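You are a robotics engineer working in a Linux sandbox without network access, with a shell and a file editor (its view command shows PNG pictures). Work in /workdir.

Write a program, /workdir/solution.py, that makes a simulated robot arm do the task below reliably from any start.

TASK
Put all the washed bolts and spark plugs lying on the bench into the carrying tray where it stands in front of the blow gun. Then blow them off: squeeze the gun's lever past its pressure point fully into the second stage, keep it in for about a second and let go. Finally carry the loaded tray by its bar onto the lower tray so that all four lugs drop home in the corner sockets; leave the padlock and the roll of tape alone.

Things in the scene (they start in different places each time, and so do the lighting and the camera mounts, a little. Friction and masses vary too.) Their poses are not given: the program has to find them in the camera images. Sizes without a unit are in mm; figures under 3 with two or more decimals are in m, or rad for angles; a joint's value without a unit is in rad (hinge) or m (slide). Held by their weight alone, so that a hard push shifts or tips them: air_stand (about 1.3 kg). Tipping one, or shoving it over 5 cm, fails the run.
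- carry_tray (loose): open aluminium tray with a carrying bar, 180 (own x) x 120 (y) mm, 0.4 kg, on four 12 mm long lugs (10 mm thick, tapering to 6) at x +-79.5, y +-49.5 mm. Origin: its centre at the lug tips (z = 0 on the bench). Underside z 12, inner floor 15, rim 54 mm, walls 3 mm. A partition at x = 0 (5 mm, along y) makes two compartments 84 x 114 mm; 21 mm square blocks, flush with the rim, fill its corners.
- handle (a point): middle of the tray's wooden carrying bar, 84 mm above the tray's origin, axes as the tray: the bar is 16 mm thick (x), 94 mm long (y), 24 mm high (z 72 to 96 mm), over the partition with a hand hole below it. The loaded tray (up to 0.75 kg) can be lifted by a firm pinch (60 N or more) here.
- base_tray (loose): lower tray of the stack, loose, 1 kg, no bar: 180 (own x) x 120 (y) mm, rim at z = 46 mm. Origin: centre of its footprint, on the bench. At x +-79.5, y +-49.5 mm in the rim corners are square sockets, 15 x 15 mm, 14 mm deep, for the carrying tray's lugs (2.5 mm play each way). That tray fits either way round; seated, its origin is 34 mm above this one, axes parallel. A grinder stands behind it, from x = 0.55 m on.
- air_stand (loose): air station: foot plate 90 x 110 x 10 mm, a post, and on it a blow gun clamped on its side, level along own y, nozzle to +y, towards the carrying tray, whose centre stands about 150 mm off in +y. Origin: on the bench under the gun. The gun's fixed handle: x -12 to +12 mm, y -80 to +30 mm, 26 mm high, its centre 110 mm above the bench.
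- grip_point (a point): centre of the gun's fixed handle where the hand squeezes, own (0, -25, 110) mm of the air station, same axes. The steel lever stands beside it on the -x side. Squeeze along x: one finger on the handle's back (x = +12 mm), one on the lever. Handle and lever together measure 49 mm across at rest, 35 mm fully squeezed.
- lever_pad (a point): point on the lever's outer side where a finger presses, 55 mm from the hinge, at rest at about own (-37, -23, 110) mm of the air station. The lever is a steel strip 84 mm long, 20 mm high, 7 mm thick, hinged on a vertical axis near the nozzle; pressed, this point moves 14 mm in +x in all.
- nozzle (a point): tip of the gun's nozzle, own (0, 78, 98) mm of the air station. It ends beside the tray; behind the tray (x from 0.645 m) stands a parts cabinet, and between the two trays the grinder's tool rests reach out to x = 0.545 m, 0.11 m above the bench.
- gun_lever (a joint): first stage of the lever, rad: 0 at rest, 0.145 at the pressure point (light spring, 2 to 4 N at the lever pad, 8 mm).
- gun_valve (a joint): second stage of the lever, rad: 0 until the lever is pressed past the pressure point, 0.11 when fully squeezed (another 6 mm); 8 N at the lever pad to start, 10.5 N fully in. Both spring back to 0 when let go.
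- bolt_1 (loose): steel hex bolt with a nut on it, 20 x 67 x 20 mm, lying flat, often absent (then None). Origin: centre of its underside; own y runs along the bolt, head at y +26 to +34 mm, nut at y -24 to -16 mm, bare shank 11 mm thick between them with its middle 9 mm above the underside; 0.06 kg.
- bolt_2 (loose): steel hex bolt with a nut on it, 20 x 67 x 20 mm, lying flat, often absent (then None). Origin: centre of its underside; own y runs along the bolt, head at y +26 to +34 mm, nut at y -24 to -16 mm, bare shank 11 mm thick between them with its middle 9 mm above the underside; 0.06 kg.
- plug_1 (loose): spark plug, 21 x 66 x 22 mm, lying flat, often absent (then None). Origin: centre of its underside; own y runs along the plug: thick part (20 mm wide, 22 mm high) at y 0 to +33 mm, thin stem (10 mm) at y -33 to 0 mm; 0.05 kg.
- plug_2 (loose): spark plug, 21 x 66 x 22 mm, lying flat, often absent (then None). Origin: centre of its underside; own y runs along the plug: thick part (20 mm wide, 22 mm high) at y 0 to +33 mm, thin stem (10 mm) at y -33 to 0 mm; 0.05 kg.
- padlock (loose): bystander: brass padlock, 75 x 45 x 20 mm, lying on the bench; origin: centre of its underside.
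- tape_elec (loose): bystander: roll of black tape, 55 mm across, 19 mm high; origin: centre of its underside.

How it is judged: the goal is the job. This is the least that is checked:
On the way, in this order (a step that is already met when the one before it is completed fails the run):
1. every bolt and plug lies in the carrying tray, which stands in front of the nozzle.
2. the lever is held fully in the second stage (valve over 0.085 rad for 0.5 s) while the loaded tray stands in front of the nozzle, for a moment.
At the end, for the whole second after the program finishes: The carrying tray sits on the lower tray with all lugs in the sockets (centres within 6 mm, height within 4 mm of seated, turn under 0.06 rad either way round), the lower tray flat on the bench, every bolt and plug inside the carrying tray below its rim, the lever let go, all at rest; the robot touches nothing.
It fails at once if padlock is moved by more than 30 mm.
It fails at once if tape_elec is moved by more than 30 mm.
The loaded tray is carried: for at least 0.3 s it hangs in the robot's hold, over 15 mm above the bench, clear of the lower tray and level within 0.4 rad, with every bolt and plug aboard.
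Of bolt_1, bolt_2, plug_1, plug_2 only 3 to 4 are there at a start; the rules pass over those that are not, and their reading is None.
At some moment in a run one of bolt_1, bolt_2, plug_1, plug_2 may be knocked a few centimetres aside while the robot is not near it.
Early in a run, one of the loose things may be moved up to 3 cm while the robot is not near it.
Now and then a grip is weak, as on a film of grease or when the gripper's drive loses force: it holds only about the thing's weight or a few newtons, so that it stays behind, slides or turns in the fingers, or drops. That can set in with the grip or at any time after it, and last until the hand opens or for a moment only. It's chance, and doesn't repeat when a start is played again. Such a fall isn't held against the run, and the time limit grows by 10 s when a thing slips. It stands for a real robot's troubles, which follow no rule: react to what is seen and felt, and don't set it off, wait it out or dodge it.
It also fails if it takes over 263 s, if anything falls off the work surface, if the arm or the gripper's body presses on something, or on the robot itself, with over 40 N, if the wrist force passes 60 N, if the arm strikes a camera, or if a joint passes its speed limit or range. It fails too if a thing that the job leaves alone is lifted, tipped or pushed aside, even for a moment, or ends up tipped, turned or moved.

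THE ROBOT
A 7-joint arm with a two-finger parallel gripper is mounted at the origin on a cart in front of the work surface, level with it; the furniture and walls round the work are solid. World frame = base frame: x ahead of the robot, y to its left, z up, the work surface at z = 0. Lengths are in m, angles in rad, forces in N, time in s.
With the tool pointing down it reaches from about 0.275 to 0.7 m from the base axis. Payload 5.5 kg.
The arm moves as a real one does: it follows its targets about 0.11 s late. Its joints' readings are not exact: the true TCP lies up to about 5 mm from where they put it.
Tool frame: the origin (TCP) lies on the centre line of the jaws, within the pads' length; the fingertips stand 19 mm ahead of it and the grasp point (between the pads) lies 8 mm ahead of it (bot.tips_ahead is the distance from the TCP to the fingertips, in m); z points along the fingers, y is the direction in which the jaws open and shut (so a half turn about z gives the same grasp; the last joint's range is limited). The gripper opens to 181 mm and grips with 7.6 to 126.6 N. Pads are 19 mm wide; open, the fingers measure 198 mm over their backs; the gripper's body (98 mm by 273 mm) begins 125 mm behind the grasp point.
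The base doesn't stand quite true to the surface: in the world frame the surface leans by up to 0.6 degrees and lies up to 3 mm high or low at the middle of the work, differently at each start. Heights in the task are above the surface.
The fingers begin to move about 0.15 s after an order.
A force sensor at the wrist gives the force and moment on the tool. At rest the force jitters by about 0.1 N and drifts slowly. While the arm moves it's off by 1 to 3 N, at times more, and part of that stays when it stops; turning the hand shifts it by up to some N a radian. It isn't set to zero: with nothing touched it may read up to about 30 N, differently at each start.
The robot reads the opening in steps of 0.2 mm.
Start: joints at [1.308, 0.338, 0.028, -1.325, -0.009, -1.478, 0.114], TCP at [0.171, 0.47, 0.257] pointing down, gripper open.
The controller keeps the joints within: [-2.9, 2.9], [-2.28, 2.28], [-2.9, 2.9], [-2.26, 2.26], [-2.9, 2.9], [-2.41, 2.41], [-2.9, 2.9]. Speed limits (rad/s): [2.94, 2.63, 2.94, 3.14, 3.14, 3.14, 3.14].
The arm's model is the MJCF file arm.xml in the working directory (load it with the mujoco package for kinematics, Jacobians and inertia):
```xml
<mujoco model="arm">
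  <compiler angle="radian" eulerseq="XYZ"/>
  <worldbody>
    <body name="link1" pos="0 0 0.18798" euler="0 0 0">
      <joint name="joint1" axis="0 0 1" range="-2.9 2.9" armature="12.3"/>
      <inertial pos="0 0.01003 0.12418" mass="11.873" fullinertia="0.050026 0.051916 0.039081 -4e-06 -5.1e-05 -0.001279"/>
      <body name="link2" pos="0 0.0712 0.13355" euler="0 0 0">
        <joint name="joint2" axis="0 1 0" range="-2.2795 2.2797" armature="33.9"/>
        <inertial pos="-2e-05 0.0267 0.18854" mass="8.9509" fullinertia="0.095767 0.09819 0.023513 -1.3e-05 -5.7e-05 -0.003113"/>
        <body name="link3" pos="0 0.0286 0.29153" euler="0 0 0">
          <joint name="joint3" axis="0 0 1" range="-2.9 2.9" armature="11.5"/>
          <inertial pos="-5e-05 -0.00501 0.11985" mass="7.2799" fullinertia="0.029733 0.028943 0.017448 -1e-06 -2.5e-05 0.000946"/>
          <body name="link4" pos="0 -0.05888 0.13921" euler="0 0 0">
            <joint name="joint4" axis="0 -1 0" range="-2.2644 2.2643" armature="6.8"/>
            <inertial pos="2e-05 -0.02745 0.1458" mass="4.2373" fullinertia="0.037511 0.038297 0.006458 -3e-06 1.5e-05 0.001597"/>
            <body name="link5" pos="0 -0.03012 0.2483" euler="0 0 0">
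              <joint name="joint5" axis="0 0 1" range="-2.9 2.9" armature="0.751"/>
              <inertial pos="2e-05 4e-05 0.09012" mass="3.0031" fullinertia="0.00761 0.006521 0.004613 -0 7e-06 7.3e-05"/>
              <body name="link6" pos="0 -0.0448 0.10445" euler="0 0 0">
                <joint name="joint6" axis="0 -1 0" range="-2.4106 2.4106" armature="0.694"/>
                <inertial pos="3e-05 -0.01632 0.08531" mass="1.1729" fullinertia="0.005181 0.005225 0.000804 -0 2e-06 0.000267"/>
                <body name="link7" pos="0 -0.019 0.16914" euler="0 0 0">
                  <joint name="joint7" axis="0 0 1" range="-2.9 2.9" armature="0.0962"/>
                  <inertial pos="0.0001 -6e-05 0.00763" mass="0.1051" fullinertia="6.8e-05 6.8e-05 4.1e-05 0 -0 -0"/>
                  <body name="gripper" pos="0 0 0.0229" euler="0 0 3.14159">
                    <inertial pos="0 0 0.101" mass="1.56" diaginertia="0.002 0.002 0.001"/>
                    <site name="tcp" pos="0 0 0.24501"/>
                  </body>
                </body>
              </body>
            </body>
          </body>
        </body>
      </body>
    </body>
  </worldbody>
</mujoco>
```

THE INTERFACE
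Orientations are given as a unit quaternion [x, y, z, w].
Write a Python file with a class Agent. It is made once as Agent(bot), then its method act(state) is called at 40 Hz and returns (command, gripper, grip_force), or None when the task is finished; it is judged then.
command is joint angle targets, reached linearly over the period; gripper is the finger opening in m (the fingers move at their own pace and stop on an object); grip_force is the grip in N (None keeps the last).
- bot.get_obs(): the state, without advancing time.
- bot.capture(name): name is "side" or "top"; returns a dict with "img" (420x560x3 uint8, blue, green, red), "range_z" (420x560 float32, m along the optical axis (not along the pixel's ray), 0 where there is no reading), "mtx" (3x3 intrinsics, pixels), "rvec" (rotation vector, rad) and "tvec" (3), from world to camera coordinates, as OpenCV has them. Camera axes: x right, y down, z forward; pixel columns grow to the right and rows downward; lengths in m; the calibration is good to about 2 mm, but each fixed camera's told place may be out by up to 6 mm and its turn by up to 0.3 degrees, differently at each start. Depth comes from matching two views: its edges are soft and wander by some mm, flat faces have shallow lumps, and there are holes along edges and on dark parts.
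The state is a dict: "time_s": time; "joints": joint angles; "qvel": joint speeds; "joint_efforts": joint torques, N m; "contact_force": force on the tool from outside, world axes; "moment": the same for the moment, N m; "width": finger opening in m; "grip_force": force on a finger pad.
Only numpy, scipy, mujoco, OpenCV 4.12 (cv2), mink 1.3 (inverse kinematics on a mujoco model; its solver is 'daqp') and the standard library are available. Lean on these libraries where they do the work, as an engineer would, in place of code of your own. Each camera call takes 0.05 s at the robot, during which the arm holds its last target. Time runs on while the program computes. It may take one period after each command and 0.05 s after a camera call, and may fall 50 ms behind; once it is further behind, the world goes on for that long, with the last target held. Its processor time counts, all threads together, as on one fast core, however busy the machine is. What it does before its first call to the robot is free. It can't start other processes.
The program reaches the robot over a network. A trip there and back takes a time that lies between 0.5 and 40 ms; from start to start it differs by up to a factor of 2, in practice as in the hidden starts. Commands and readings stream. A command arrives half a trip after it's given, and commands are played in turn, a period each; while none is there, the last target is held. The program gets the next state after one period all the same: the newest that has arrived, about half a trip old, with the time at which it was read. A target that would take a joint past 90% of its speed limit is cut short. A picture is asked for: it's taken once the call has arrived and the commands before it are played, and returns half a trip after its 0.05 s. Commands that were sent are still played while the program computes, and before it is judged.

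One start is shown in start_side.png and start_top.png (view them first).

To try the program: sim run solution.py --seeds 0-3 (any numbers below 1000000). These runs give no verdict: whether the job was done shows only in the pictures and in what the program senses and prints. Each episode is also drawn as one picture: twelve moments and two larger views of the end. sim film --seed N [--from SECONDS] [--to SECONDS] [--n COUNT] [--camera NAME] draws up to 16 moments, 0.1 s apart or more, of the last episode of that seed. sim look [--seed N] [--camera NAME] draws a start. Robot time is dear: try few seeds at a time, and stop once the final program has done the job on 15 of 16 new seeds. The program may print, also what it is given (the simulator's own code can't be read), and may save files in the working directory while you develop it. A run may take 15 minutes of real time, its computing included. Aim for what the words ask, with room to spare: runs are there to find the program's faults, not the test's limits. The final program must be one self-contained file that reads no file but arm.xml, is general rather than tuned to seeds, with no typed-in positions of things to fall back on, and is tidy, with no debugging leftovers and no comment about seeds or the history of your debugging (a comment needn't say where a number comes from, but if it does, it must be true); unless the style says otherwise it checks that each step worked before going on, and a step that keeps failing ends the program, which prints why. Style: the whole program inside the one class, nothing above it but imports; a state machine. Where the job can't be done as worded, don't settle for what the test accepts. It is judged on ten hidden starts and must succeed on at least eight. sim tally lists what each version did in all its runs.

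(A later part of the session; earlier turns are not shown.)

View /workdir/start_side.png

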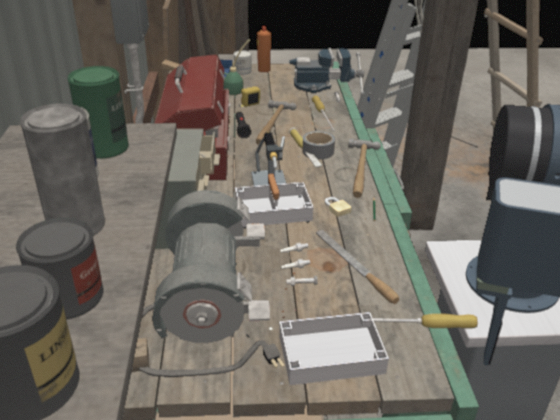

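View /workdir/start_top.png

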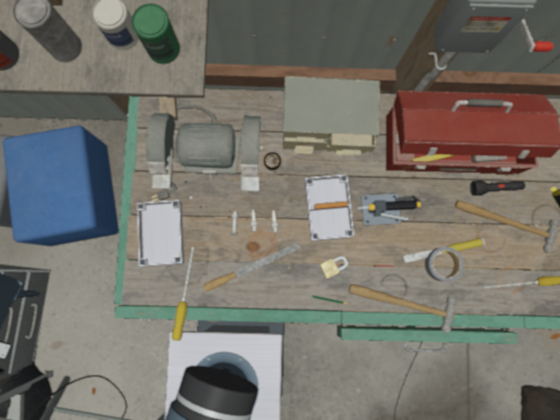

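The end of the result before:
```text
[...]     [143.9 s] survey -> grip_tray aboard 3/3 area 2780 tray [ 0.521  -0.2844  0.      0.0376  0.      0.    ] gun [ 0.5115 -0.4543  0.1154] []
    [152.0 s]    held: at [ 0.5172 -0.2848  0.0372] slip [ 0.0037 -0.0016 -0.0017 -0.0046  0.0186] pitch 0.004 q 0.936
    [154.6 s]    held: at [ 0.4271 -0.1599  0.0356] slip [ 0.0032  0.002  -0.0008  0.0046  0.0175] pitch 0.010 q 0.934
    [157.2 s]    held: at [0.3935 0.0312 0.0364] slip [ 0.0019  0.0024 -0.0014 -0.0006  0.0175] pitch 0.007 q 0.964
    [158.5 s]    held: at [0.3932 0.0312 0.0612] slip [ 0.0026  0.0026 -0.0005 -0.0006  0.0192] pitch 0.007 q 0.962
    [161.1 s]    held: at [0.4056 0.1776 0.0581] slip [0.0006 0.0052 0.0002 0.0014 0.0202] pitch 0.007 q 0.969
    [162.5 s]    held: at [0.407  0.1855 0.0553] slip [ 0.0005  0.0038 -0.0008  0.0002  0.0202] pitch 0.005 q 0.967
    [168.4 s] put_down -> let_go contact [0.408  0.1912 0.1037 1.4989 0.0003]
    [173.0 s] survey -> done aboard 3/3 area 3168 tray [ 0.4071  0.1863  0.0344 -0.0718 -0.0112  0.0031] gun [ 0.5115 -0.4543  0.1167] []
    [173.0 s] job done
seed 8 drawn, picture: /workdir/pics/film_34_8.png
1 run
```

```bash
cd /workdir; wc solution.py; awk 'length>100{print FILENAME": "FNR": "length}' solution.py; sed -n 1,480p solution.py
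```

```bash
cd /workdir; sed -n 480,920p solution.py
```

```bash
cd /workdir; sed -n '920,$p' solution.py
```

```text
 1250  6986 66136 solution.py
solution.py: 337: 102
solution.py: 662: 101
solution.py: 956: 101
solution.py: 1025: 102
import itertools
from collections import Counter
from types import SimpleNamespace

import cv2
import mink
import mujoco
import numpy as np
from scipy import ndimage
from scipy.interpolate import make_interp_spline
from scipy.optimize import least_squares
from scipy.spatial import cKDTree
from scipy.spatial.transform import Rotation


class Agent:
    """Loads the carrying tray, blows the parts off and stacks the tray.

    A state machine: each state_* method yields one command per period and returns the
    name of the next state. All steps lead back to "survey", which looks at the bench
    and decides from what it sees what is left to do.

    Poses are in the bench frame (z = 0 on the surface), in m and rad:
      things: (x, y, z, yaw, roll, pitch) of their origin;
      hand:   (x, y, z, yaw, lean) of the fingertips. At yaw 0 the jaws open along y;
              lean turns the hand about the jaws' axis, its body towards its own -x.
    """

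    PERIOD = 0.025
    TRIES = {"look": 4, "calibrate": 3, "touch": 4, "pick": 10, "sweep": 2, "squeeze": 4,
             "stack": 5}

    # Things.
    TRAY_HALF = np.array([0.090, 0.060])
    LUGS = np.array(list(itertools.product((-0.0795, 0.0795), (-0.0495, 0.0495), [0.0])))
    TRAY_FLOOR, TRAY_RIM, BAR_TOP, BAR_WIDTH = 0.015, 0.054, 0.096, 0.016
    BAR_HOLD = 0.070        # height of the fingertips above the tray's origin when it is held
    LANE = 0.0445           # own x of a compartment's middle
    BASE_FLOOR, BASE_RIM, SEATED = 0.009, 0.046, 0.034
    GUN_HEIGHT, GUN_BACK, GUN_AT_REST, GUN_SQUEEZED = 0.110, 0.012, 0.049, 0.035
    BRASS_SPACING = 0.128
    # Per kind of part: its bright outline from above (own y and half width, mm), its
    # solid pieces (middle and half length along own y, half width), and where along it
    # the pads hold it for carrying, best first.
    KINDS = {
        "bolt": SimpleNamespace(
            y=(-33, -26, -24, -16, -14, 25, 27, 33), half=(5, 6, 9, 9, 5.5, 5.5, 7, 7),
            pieces=((0.0, 0.0335, 0.0055), (0.030, 0.004, 0.010), (-0.020, 0.004, 0.010)),
            holds=(0.003, 0.008, -0.002)),
        "plug": SimpleNamespace(
            y=(-33, 2, 7, 15, 19, 33), half=(3.5, 6.5, 10, 10, 6.5, 6),
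            pieces=((0.0165, 0.0165, 0.010), (-0.0165, 0.0165, 0.005)),
            holds=(0.008, 0.012)),
    }

    # The hand as upright blocks (own x, half size, height of the underside above the
    # fingertips): the fingers' shafts, the body, and the small box on the body's side.
    HAND_BLOCKS = ((0.0, (0.0095, 0.035), 0.0), (0.0, (0.049, 0.1365), 0.136),
                   (-0.072, (0.025, 0.022), 0.16))
    LEANS = (0.0, 0.1, 0.2, 0.3, 0.45, 0.6, 0.75)
    PAD_HALF, FINGER_THICKNESS = 0.0095, 0.0085
    PART_GRIP, GUN_GRIP, TRAY_GRIP = 20.0, 30.0, 100.0
    TRAVEL_Z, PART_CARRY_Z, TRAY_LIFT = 0.16, 0.088, 0.035
    FAST, CARRY, SLOW, CREEP, FEEL = 0.33, 0.15, 0.07, 0.012, 0.004

    # The stretch of bench that is searched, and the cell size of its maps.
    AREA_LOW, AREA_HIGH, CELL = np.array([0.24, -0.66]), np.array([0.72, 0.38]), 0.002

    def __init__(self, bot):
        self.bot = bot
        cv2.setNumThreads(1)
        model = mujoco.MjModel.from_xml_path("arm.xml")
        self.commanded = mink.Configuration(model)
        self.measured = mink.Configuration(model)
        self.tcp_task = mink.FrameTask("tcp", "site", position_cost=1.0, orientation_cost=0.5)
        self.elbow_task = mink.PostureTask(model, cost=[0, 0, 0.01, 0, 0, 0, 0])
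        self.elbow_task.set_target(np.zeros(7))
        self.measured.update(np.array([0, 0, 0, model.jnt_range[3, 0] + 0.08, 0, 0, 0]))
        self.shoulder = np.array([0.0, 0.0, self.measured.data.body("link2").xpos[2]])
        self.wrist_back = (model.body("link7").pos[2] + model.body("gripper").pos[2]
                           + model.site("tcp").pos[2] + bot.tips_ahead)
        self.least_reach = np.linalg.norm(self.measured.data.body("link6").xpos - self.shoulder)
        self.tray_faces = self.tray_model(self.TRAY_FLOOR, self.TRAY_RIM, with_bar=True)
        self.base_faces = self.tray_model(self.BASE_FLOOR, self.BASE_RIM, with_bar=False)

        self.bench_rot, self.bench_origin = np.eye(3), np.zeros(3)
        self.hand_offset = np.zeros(3)      # joints' reading minus the top camera's
        self.side_offset = np.zeros(3)      # side camera's reading minus the top camera's
        self.obs = self.hand = self.home = self.contact = None
        self.opening, self.grip = 0.05, self.PART_GRIP
        self.top = self.side = self.backdrop = None
        self.uncovered = {}                 # each camera's last picture of the bare lower tray
        self.tray = self.base = self.gun = self.plan = None
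        self.parts, self.spent_poses, self.load = [], [], np.empty((0, 2))
        self.total = self.aboard = 0
        self.part_brightness = 0.35
        self.calibrated = self.touched = self.laid = self.blown = False
        self.tries, self.trouble = Counter(), ""
        self.commands = self.machine()

    def act(self, state):
        self.obs = state
        return next(self.commands, None)

    # ------------------------------------------------------------------ states

    def machine(self):
        state = "start"
        while state not in ("done", "failed"):
            state = yield from getattr(self, "state_" + state)()
        self.say("job done" if state == "done" else "giving up: " + self.trouble)
        yield from self.wait(0.3)

    def say(self, text):
        print(f"[{self.obs['time_s']:5.1f} s] {text}")

    def setback(self, why, state="survey"):
        self.trouble = why
        self.say(why)
        return state

    def attempt(self, step, state):
        """The state that tries a step, or "failed" once its tries are used up."""
        self.tries[step] += 1
        if self.tries[step] <= self.TRIES[step]:
            return state
        self.trouble = f"'{step}' keeps failing ({self.trouble})"
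        return "failed"

    def state_start(self):
        self.commanded.update(self.obs["joints"])
        self.level_bench(self.capture("top", 5))
        self.home = self.hand = self.hand_reading()
        yield from self.wait(0.1)
        return "survey"

    def state_survey(self):
        yield from self.travel(self.home)
        missing = self.look()
        yield from self.wait(0.1)
        if missing:
            return self.attempt("look", self.setback("cannot find " + missing))
        self.tries["look"] = 0
        if not self.calibrated:
            return self.attempt("calibrate", "calibrate")
        if not self.touched:
            return self.attempt("touch", "touch_bench")
        if self.perches():
            return self.attempt("sweep", self.setback("a part lies on the tray's rim", "sweep"))
        if self.parts:
            return self.attempt("pick", "pick")
        if not self.blown:
            return self.attempt("squeeze", "squeeze")
        if not self.is_seated():
            return self.attempt("stack", "grip_tray")
        return "done"

    def state_calibrate(self):
        """Shows the fingers to the top camera to tie its x and y to the arm's."""
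        between = (self.tray[:2] + self.base[:2]) / 2
        spot = between + [-0.09, 0.03 * self.tries["calibrate"]]
        self.opening = 0.06
        yield from self.travel([*spot, 0.08, np.pi / 2, -0.55])
        yield from self.wait(0.7)
        felt = self.hand_reading()
        seen = self.find_fingers(self.capture("top", 3), felt)
        yield from self.move(self.at_height(self.TRAVEL_Z), self.FAST)
        if seen is None:
            return self.setback("the fingers are not seen where they should be")
        self.shift_frame(np.r_[felt[:2] - seen[:2], 0.0])
        self.calibrated = True
        return "touch_bench"

    def state_touch_bench(self):
        """Feels for the bench between the trays to tie the camera's z to the arm's."""
        self.opening = 0.004
        tall = self.tall_obstacles()
        spot = max(self.free_spots(0.75 * self.tray[:2] + 0.25 * self.base[:2], 0.035)[:200],
                   key=lambda xy: min(self.hand_gap(np.r_[xy, 0, 0, 0], tall), 0.02))
        yield from self.travel([*spot, 0.07, 0.0, 0.0])
        if (self.disturbed("side", np.array([[*spot, 0.01]]), reach=7)
                or not (yield from self.move(self.at_height(0.015), self.SLOW, guard=8))):
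            return self.setback("something lies where the bench was bare")
        if (yield from self.feel_down(-0.018, self.FEEL, 2.0)):
            return self.setback("the bench is not felt where it is seen")
        self.shift_frame([0.0, 0.0, self.contact[2]])
        self.touched = True
        return "survey"

    def state_pick(self):
        self.plan = plan = self.plan_pick()
        if plan is None:
            return self.setback("no part on the bench can be gripped as it lies", "push")
        self.opening, self.grip = plan.opening, self.PART_GRIP
        yield from self.travel(self.at_height(0.055, plan.hand))
        yield from self.wait(0.15)
        if self.disturbed("side", self.spine(plan.part.pose), reach=3):
            return self.setback(f"the {plan.part.kind} has moved")
        if (yield from self.move(self.at_height(0.027), self.SLOW, guard=8)):
            yield from self.feel_down(plan.hand[2], self.CREEP, 3.0)
        if self.hand[2] > plan.hand[2] + 0.003:
            self.spent_poses.append(plan.hand)
            return self.setback(f"a finger met something beside the {plan.part.kind}")
        if self.disturbed("top", self.corner_blocks(), reach=4):
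            return self.setback("the carrying tray has moved")
        yield from self.set_jaws(0.0)
        if not self.holds() or (not plan.aside and abs(self.obs["width"] - plan.width) > 0.011):
            self.spent_poses.append(plan.hand)
            return self.setback(f"the jaws did not close on the {plan.part.kind}", "let_go")
        return "move_aside" if plan.aside else "stow"

    def state_stow(self):
        """Brings the part in low over a long wall, clear of the bar, and lays it down."""
        plan = self.plan
        x, y, _ = self.own(self.tray, plan.release[:3])
        entry = np.sign(self.own(self.tray, self.hand[:3])[1])
        start = self.at_height(self.tray[2] + self.PART_CARRY_Z)
        gate, above, past_bar, inside = (
            np.r_[self.place(self.tray, [x + outward * np.sign(x), along, z]), plan.release[3:]]
            for outward, along, z in ((0.011, 0.095 * entry, self.PART_CARRY_Z),
                                      (0.011, y, self.PART_CARRY_Z), (0.003, y, 0.062),
                                      (0.0, y, 0.042)))
        across = [*self.route(start, gate, [0.045, 0.03], 0.07), above]
        plan.way_back = [start]
        for way, speed in (([start], self.CARRY), (across, self.CARRY * 0.8),
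                           ([past_bar, inside], self.SLOW / 2)):
            if not (yield from self.move(way, speed, guard=8, holding=True)):
                if not self.holds():
                    return self.setback(f"the {plan.part.kind} slipped from the fingers", "let_go")
                if self.own(self.tray, self.hand[:3])[1] * entry < 0.095:
                    plan.way_back = [*across[-2::-1], start]
                return self.setback(f"the {plan.part.kind} caught on something", "take_back")
        self.laid = True
        yield from self.feel_down(plan.release[2], self.CREEP, 4.0)
        if not self.holds():
            self.setback(f"the {plan.part.kind} slipped from the fingers inside the tray")
        return "let_go"

    def state_take_back(self):
        """Returns a part that sits badly in the fingers to where it lay."""
        yield from self.move(self.at_height(self.plan.way_back[0][2] + 0.015), self.SLOW)
        yield from self.move(self.plan.way_back, self.CARRY * 0.8)
        yield from self.feel_down(self.plan.hand[2] + 0.002, 1.5 * self.CREEP, 5.0)
        return "let_go"

    def state_move_aside(self):
        """Moves a hemmed-in part, held wherever it could be reached, into the open."""
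        for target in (self.at_height(0.032), self.at_height(0.032, self.plan.release)):
            if not (yield from self.move(target, self.CARRY, guard=8, holding=True)):
                break
        yield from self.feel_down(self.plan.release[2], self.CREEP, 4.0)
        return "let_go"

    def state_let_go(self):
        play = 0.02 if self.grip == self.TRAY_GRIP else 0.008
        yield from self.set_jaws(self.obs["width"] + play)
        return "survey"

    def state_push(self):
        """Slides a part away from whatever hems it in."""
        ends = self.plan_push()
        if ends is None:
            self.trouble += ", and none can be pushed free"
            return "failed"
        self.spent_poses.append(ends[0])
        yield from self.shove(*ends)
        return "survey"

    def state_sweep(self):
        """Tips a part off the rim into the tray."""
        x, y = self.perches()[0]
        yield from self.shove(*(
            np.r_[self.place(self.tray, [x, along * np.sign(y), self.TRAY_RIM + 0.003]),
                  self.tray[3], 0.1] for along in (0.088, 0.025)))
        return "survey"

    def state_squeeze(self):
        """Works the lever while the far finger stays on the handle's back."""
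        def hand_for(width):
            xy = self.gun[:2] + self.turn(self.gun[3]) @ [self.GUN_BACK + 0.002 - width / 2, 0]
            return np.array([*xy, self.GUN_HEIGHT - 0.009, self.gun[3] + np.pi / 2, 0.0])

        def stroke(hand, opening, seconds):
            for step in np.linspace([*self.hand, self.opening], [*hand, opening],
                                    round(seconds / self.PERIOD)):
                self.opening = step[-1]
                yield self.command(step[:-1])

        slack, wide = self.GUN_AT_REST + 0.006, self.GUN_AT_REST + 0.03
        clear = hand_for(slack + 0.002)
        self.opening, self.grip = wide, self.GUN_GRIP
        yield from self.travel(self.at_height(0.135, clear))
        if not (yield from self.feel_down(clear[2], 2 * self.CREEP, 4.0)):
            return self.setback("a finger met the top of the gun")
        yield from stroke(hand_for(slack), slack, 0.8)
        yield from stroke(hand_for(self.GUN_SQUEEZED), self.GUN_SQUEEZED - 0.002, 1.8)
        self.opening = 0.0
        began = since = self.obs["time_s"]
        while self.obs["time_s"] - since < 1.0 and since - began < 1.5:
            yield self.command(self.hand)
            if not (-0.005 < self.obs["width"] - self.GUN_SQUEEZED < 0.001
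                    and self.obs["grip_force"] > self.GUN_GRIP / 2):
                since = self.obs["time_s"]
        self.blown = self.obs["time_s"] - since >= 1.0
        self.opening = self.GUN_SQUEEZED
        yield from stroke(hand_for(slack), slack, 1.8)
        yield from self.set_jaws(wide)
        return "survey" if self.blown else self.setback("the lever did not stay fully in")

    def state_grip_tray(self):
        hand = self.hand_on_bar(self.tray)
        self.opening, self.grip = 0.04, self.TRAY_GRIP
        yield from self.travel(self.at_height(hand[2] + 0.038, hand))
        if not (yield from self.feel_down(hand[2], 2 * self.CREEP, 4.0)):
            return self.setback("a finger met the top of the bar")
        yield from self.ramp_jaws(self.BAR_WIDTH - 0.002, 0.7)
        yield from self.set_jaws(0.0)
        if abs(self.obs["width"] - self.BAR_WIDTH) > 0.004:
            return self.setback("the jaws did not close on the bar", "let_go")
        return "lift_off" if self.over_base(self.tray) else "carry_tray"

    def state_carry_tray(self):
        """Carries the tray low, round the grinder, and raises it beside the lower tray."""
        start, beside = self.at_height(self.hand[2] + self.TRAY_LIFT), self.hand_by_base(-0.15)
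        low = self.route(start, self.at_height(start[2], beside), self.TRAY_HALF[::-1], 0.06)
        return (yield from self.carry([start, *low, beside])) or "seat_tray"

    def state_lift_off(self):
        """Takes a badly placed tray aside and sees whether the lower tray has shifted."""
        beside = self.hand_by_base(-0.15)
        clear = max(beside[2], self.hand[2] + 0.03)
        way = [self.at_height(clear), self.at_height(clear, beside), beside]
        if mishap := (yield from self.carry(way)):
            return mishap
        now = self.capture("side", 2)
        before = SimpleNamespace(**{**vars(now), "img": self.uncovered["side"]})
        old, new = (self.fit([view], self.base_faces, self.base, (0, 1, 3)) for view in (before, now))
        self.base = self.base + new.pose - old.pose
        return "seat_tray"

    def state_seat_tray(self):
        """Lines the lugs up just above the sockets, by sight."""
        above = self.hand_by_base(0.0)
        above[2] = self.hand[2] + self.BASE_RIM + 0.012 - self.lowest_lug()
        if mishap := (yield from self.carry([above])):
            return mishap
        for _ in range(4):
            error = self.base - self.tray
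            error[2] = self.BASE_RIM + 0.007 - self.lowest_lug()
            if np.hypot(*error[:2]) < 0.0012 and abs(error[2]) < 0.002 and abs(error[3]) < 0.008:
                break
            target = self.hand_reading() + np.r_[error[:4], 0.0]
            if mishap := (yield from self.carry([target], self.CREEP)):
                return mishap
        return "put_down"

    def state_put_down(self):
        """Lowers the tray until whatever is below takes its weight."""
        if not self.holds():
            return self.setback("the tray slipped from the fingers", "let_go")
        support = self.BASE_RIM if self.overlap(self.tray) else 0.0
        free = self.lowest_lug() - support - 0.007
        if free < 0.003 or (yield from self.feel_down(self.hand[2] - free, self.CREEP, 5.0)):
            yield from self.feel_down(self.hand[2] - 0.025, self.FEEL, 7.0)
        return "let_go"

    def carry(self, way, speed=0.1):
        """Moves the held tray, checking it at every stop; after a mishap, the next state."""
        for target in way:
            hang = self.hand_on_bar(self.tray) - self.hand
            arrived = yield from self.move(target, speed, guard=20, holding=True)
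            yield from self.wait(0.3)
            if not self.holds():
                return self.setback("the tray slipped from the fingers", "let_go")
            views = self.capture("top", 1), self.capture("side", 1)
            guess = np.r_[self.hand + hang - [0, 0, 0, np.pi / 2, 0], 0.0]
            guess[:3] = self.place(guess, [0.0, 0.0, -self.BAR_HOLD])
            self.tray = self.fit(views, self.tray_faces, guess, range(6), self.uncovered).pose
            yield from self.wait(0.1)
            if not arrived:
                return self.setback("the tray caught on something", "put_down")
            if not self.hangs_true():
                return self.setback("the tray slid or turned in the fingers", "put_down")
        return None

    # ------------------------------------------------------------------ checks

    def holds(self):
        return self.obs["width"] > 0.005

    def lowest_lug(self):
        return self.place(self.tray, self.LUGS)[:, 2].min()

    def hangs_true(self):
        slip = self.hand - self.hand_on_bar(self.tray)
        return slip[2] < 0.009 and abs(slip[4]) < 0.07

    def over_base(self, pose):
        return self.base is not None and self.overlap(pose, margin=0.015)

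    def overlap(self, pose, margin=0.0):
        """Whether the carrying tray at a pose reaches over the lower tray."""
        cover = self.own(self.base, self.patch(pose, self.TRAY_HALF))
        return self.box_gap(cover[:, :2], self.TRAY_HALF).min() <= margin

    def is_seated(self):
        error = self.tray - self.base
        lugs = self.place(self.tray, self.LUGS)[:, 2]
        return (np.hypot(*error[:2]) < 0.008 and abs(error[3]) < 0.06
                and np.abs(lugs - self.SEATED).max() < 0.006)

    def perches(self):
        """Own x and y of parts that lie on the tray's long walls or lean on a corner block."""
        points = self.own(self.tray, self.top.points[self.in_area(self.top.points)])

        def raised(spot, level):
            heights = points[self.box_gap(points[:, :2] - spot, 0.013) == 0, 2]
            return len(heights) > 0 and level < np.percentile(heights, 80) < 0.075

        found = []
        for signs in itertools.product((-1, 1), repeat=2):
            wall, block = np.multiply(signs, [[self.LANE, 0.058], [0.066, 0.05]])
            if raised(wall, 0.040):
                found.append(wall)
            elif raised(block, 0.046) and np.sum(self.box_gap(self.load - wall, 0.02) == 0) > 15:
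                found.append(block)
        return found

    # ---------------------------------------------------------------- planning

    def corner_blocks(self):
        return self.place(self.tray, self.LUGS + [0.0, 0.0, self.TRAY_RIM])

    def hand_on_bar(self, tray):
        return np.r_[self.place(tray, [0.0, 0.0, self.BAR_HOLD]), tray[3] + np.pi / 2, tray[4]]

    def hand_by_base(self, along):
        """Where the hand holds the tray clear above the lower one, shifted along its y."""
        return self.hand_on_bar(
            np.r_[self.place(self.base, [0.0, along, self.BASE_RIM + 0.014]), self.base[3:]])

    def plan_pick(self):
        """The roomiest way to stow some part or, failing that, to move one into the open."""
        tall = self.tall_obstacles()
        for part in self.parts:
            part.obstacles = self.low_obstacles(but=part)
        return self.plan_stow(tall) or self.plan_aside(tall)

    def plan_stow(self, tall):
        slots, plans = self.free_slots(), []
        in_tray = np.vstack([tall] + [self.patch(np.r_[top, self.tray[3:]], (0.0105, 0.0105))
                                      for top in self.corner_blocks()])
        for part in self.parts:
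            grip = max((self.grip_at(part, 0.0, hold) for hold in self.KINDS[part.kind].holds),
                       key=lambda grip: grip.room)
            headroom = self.box_gap(self.own(part.pose, tall)[:, :2], [0.010, 0.034]).min()
            if grip.room < 0.003 or headroom < 0.004:
                continue
            for (hand, flip, gap), (x, y, merit) in itertools.product(
                    self.approaches(grip, tall), slots):
                inside = [x - flip * grip.hold, y, self.TRAY_FLOOR + hand[2] + 0.0015]
                release = np.r_[self.place(self.tray, inside), self.tray[3], hand[4]]
                gap = min(gap, self.hand_gap(release, in_tray))
                score = grip.room + gap + merit - 0.01 * hand[4] - 0.001 * abs(hand[3])
                if gap > 0.002 and hand[4] <= 0.3 and self.reachable(release):
                    plans.append(SimpleNamespace(**vars(grip), hand=hand, release=release,
                                                 score=score, aside=False))
        return max(plans, key=lambda plan: plan.score, default=None)

    def plan_aside(self, tall):
        ways = ([(0.0, hold) for hold in np.linspace(-0.032, 0.032, 9)]
                + list(itertools.product((-0.35, 0.35), (-0.024, 0.0, 0.024)))
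                + [(np.pi / 2, hold) for hold in (0.0, -0.003, 0.003)])
        grips = [self.grip_at(part, *way) for part in self.parts for way in ways]
        plans = [SimpleNamespace(**vars(grip), hand=hand, aside=True,
                                 score=4 * grip.room + gap - 0.02 * hand[4] - 0.002 * abs(hand[3])
                                 - 0.05 * abs(grip.hold) - 0.008 * abs(grip.twist))
                 for grip in grips if grip.room > 0.001
                 for hand, _, gap in self.approaches(grip, tall)]
        for plan in sorted(plans, key=lambda plan: -plan.score)[:6]:
```

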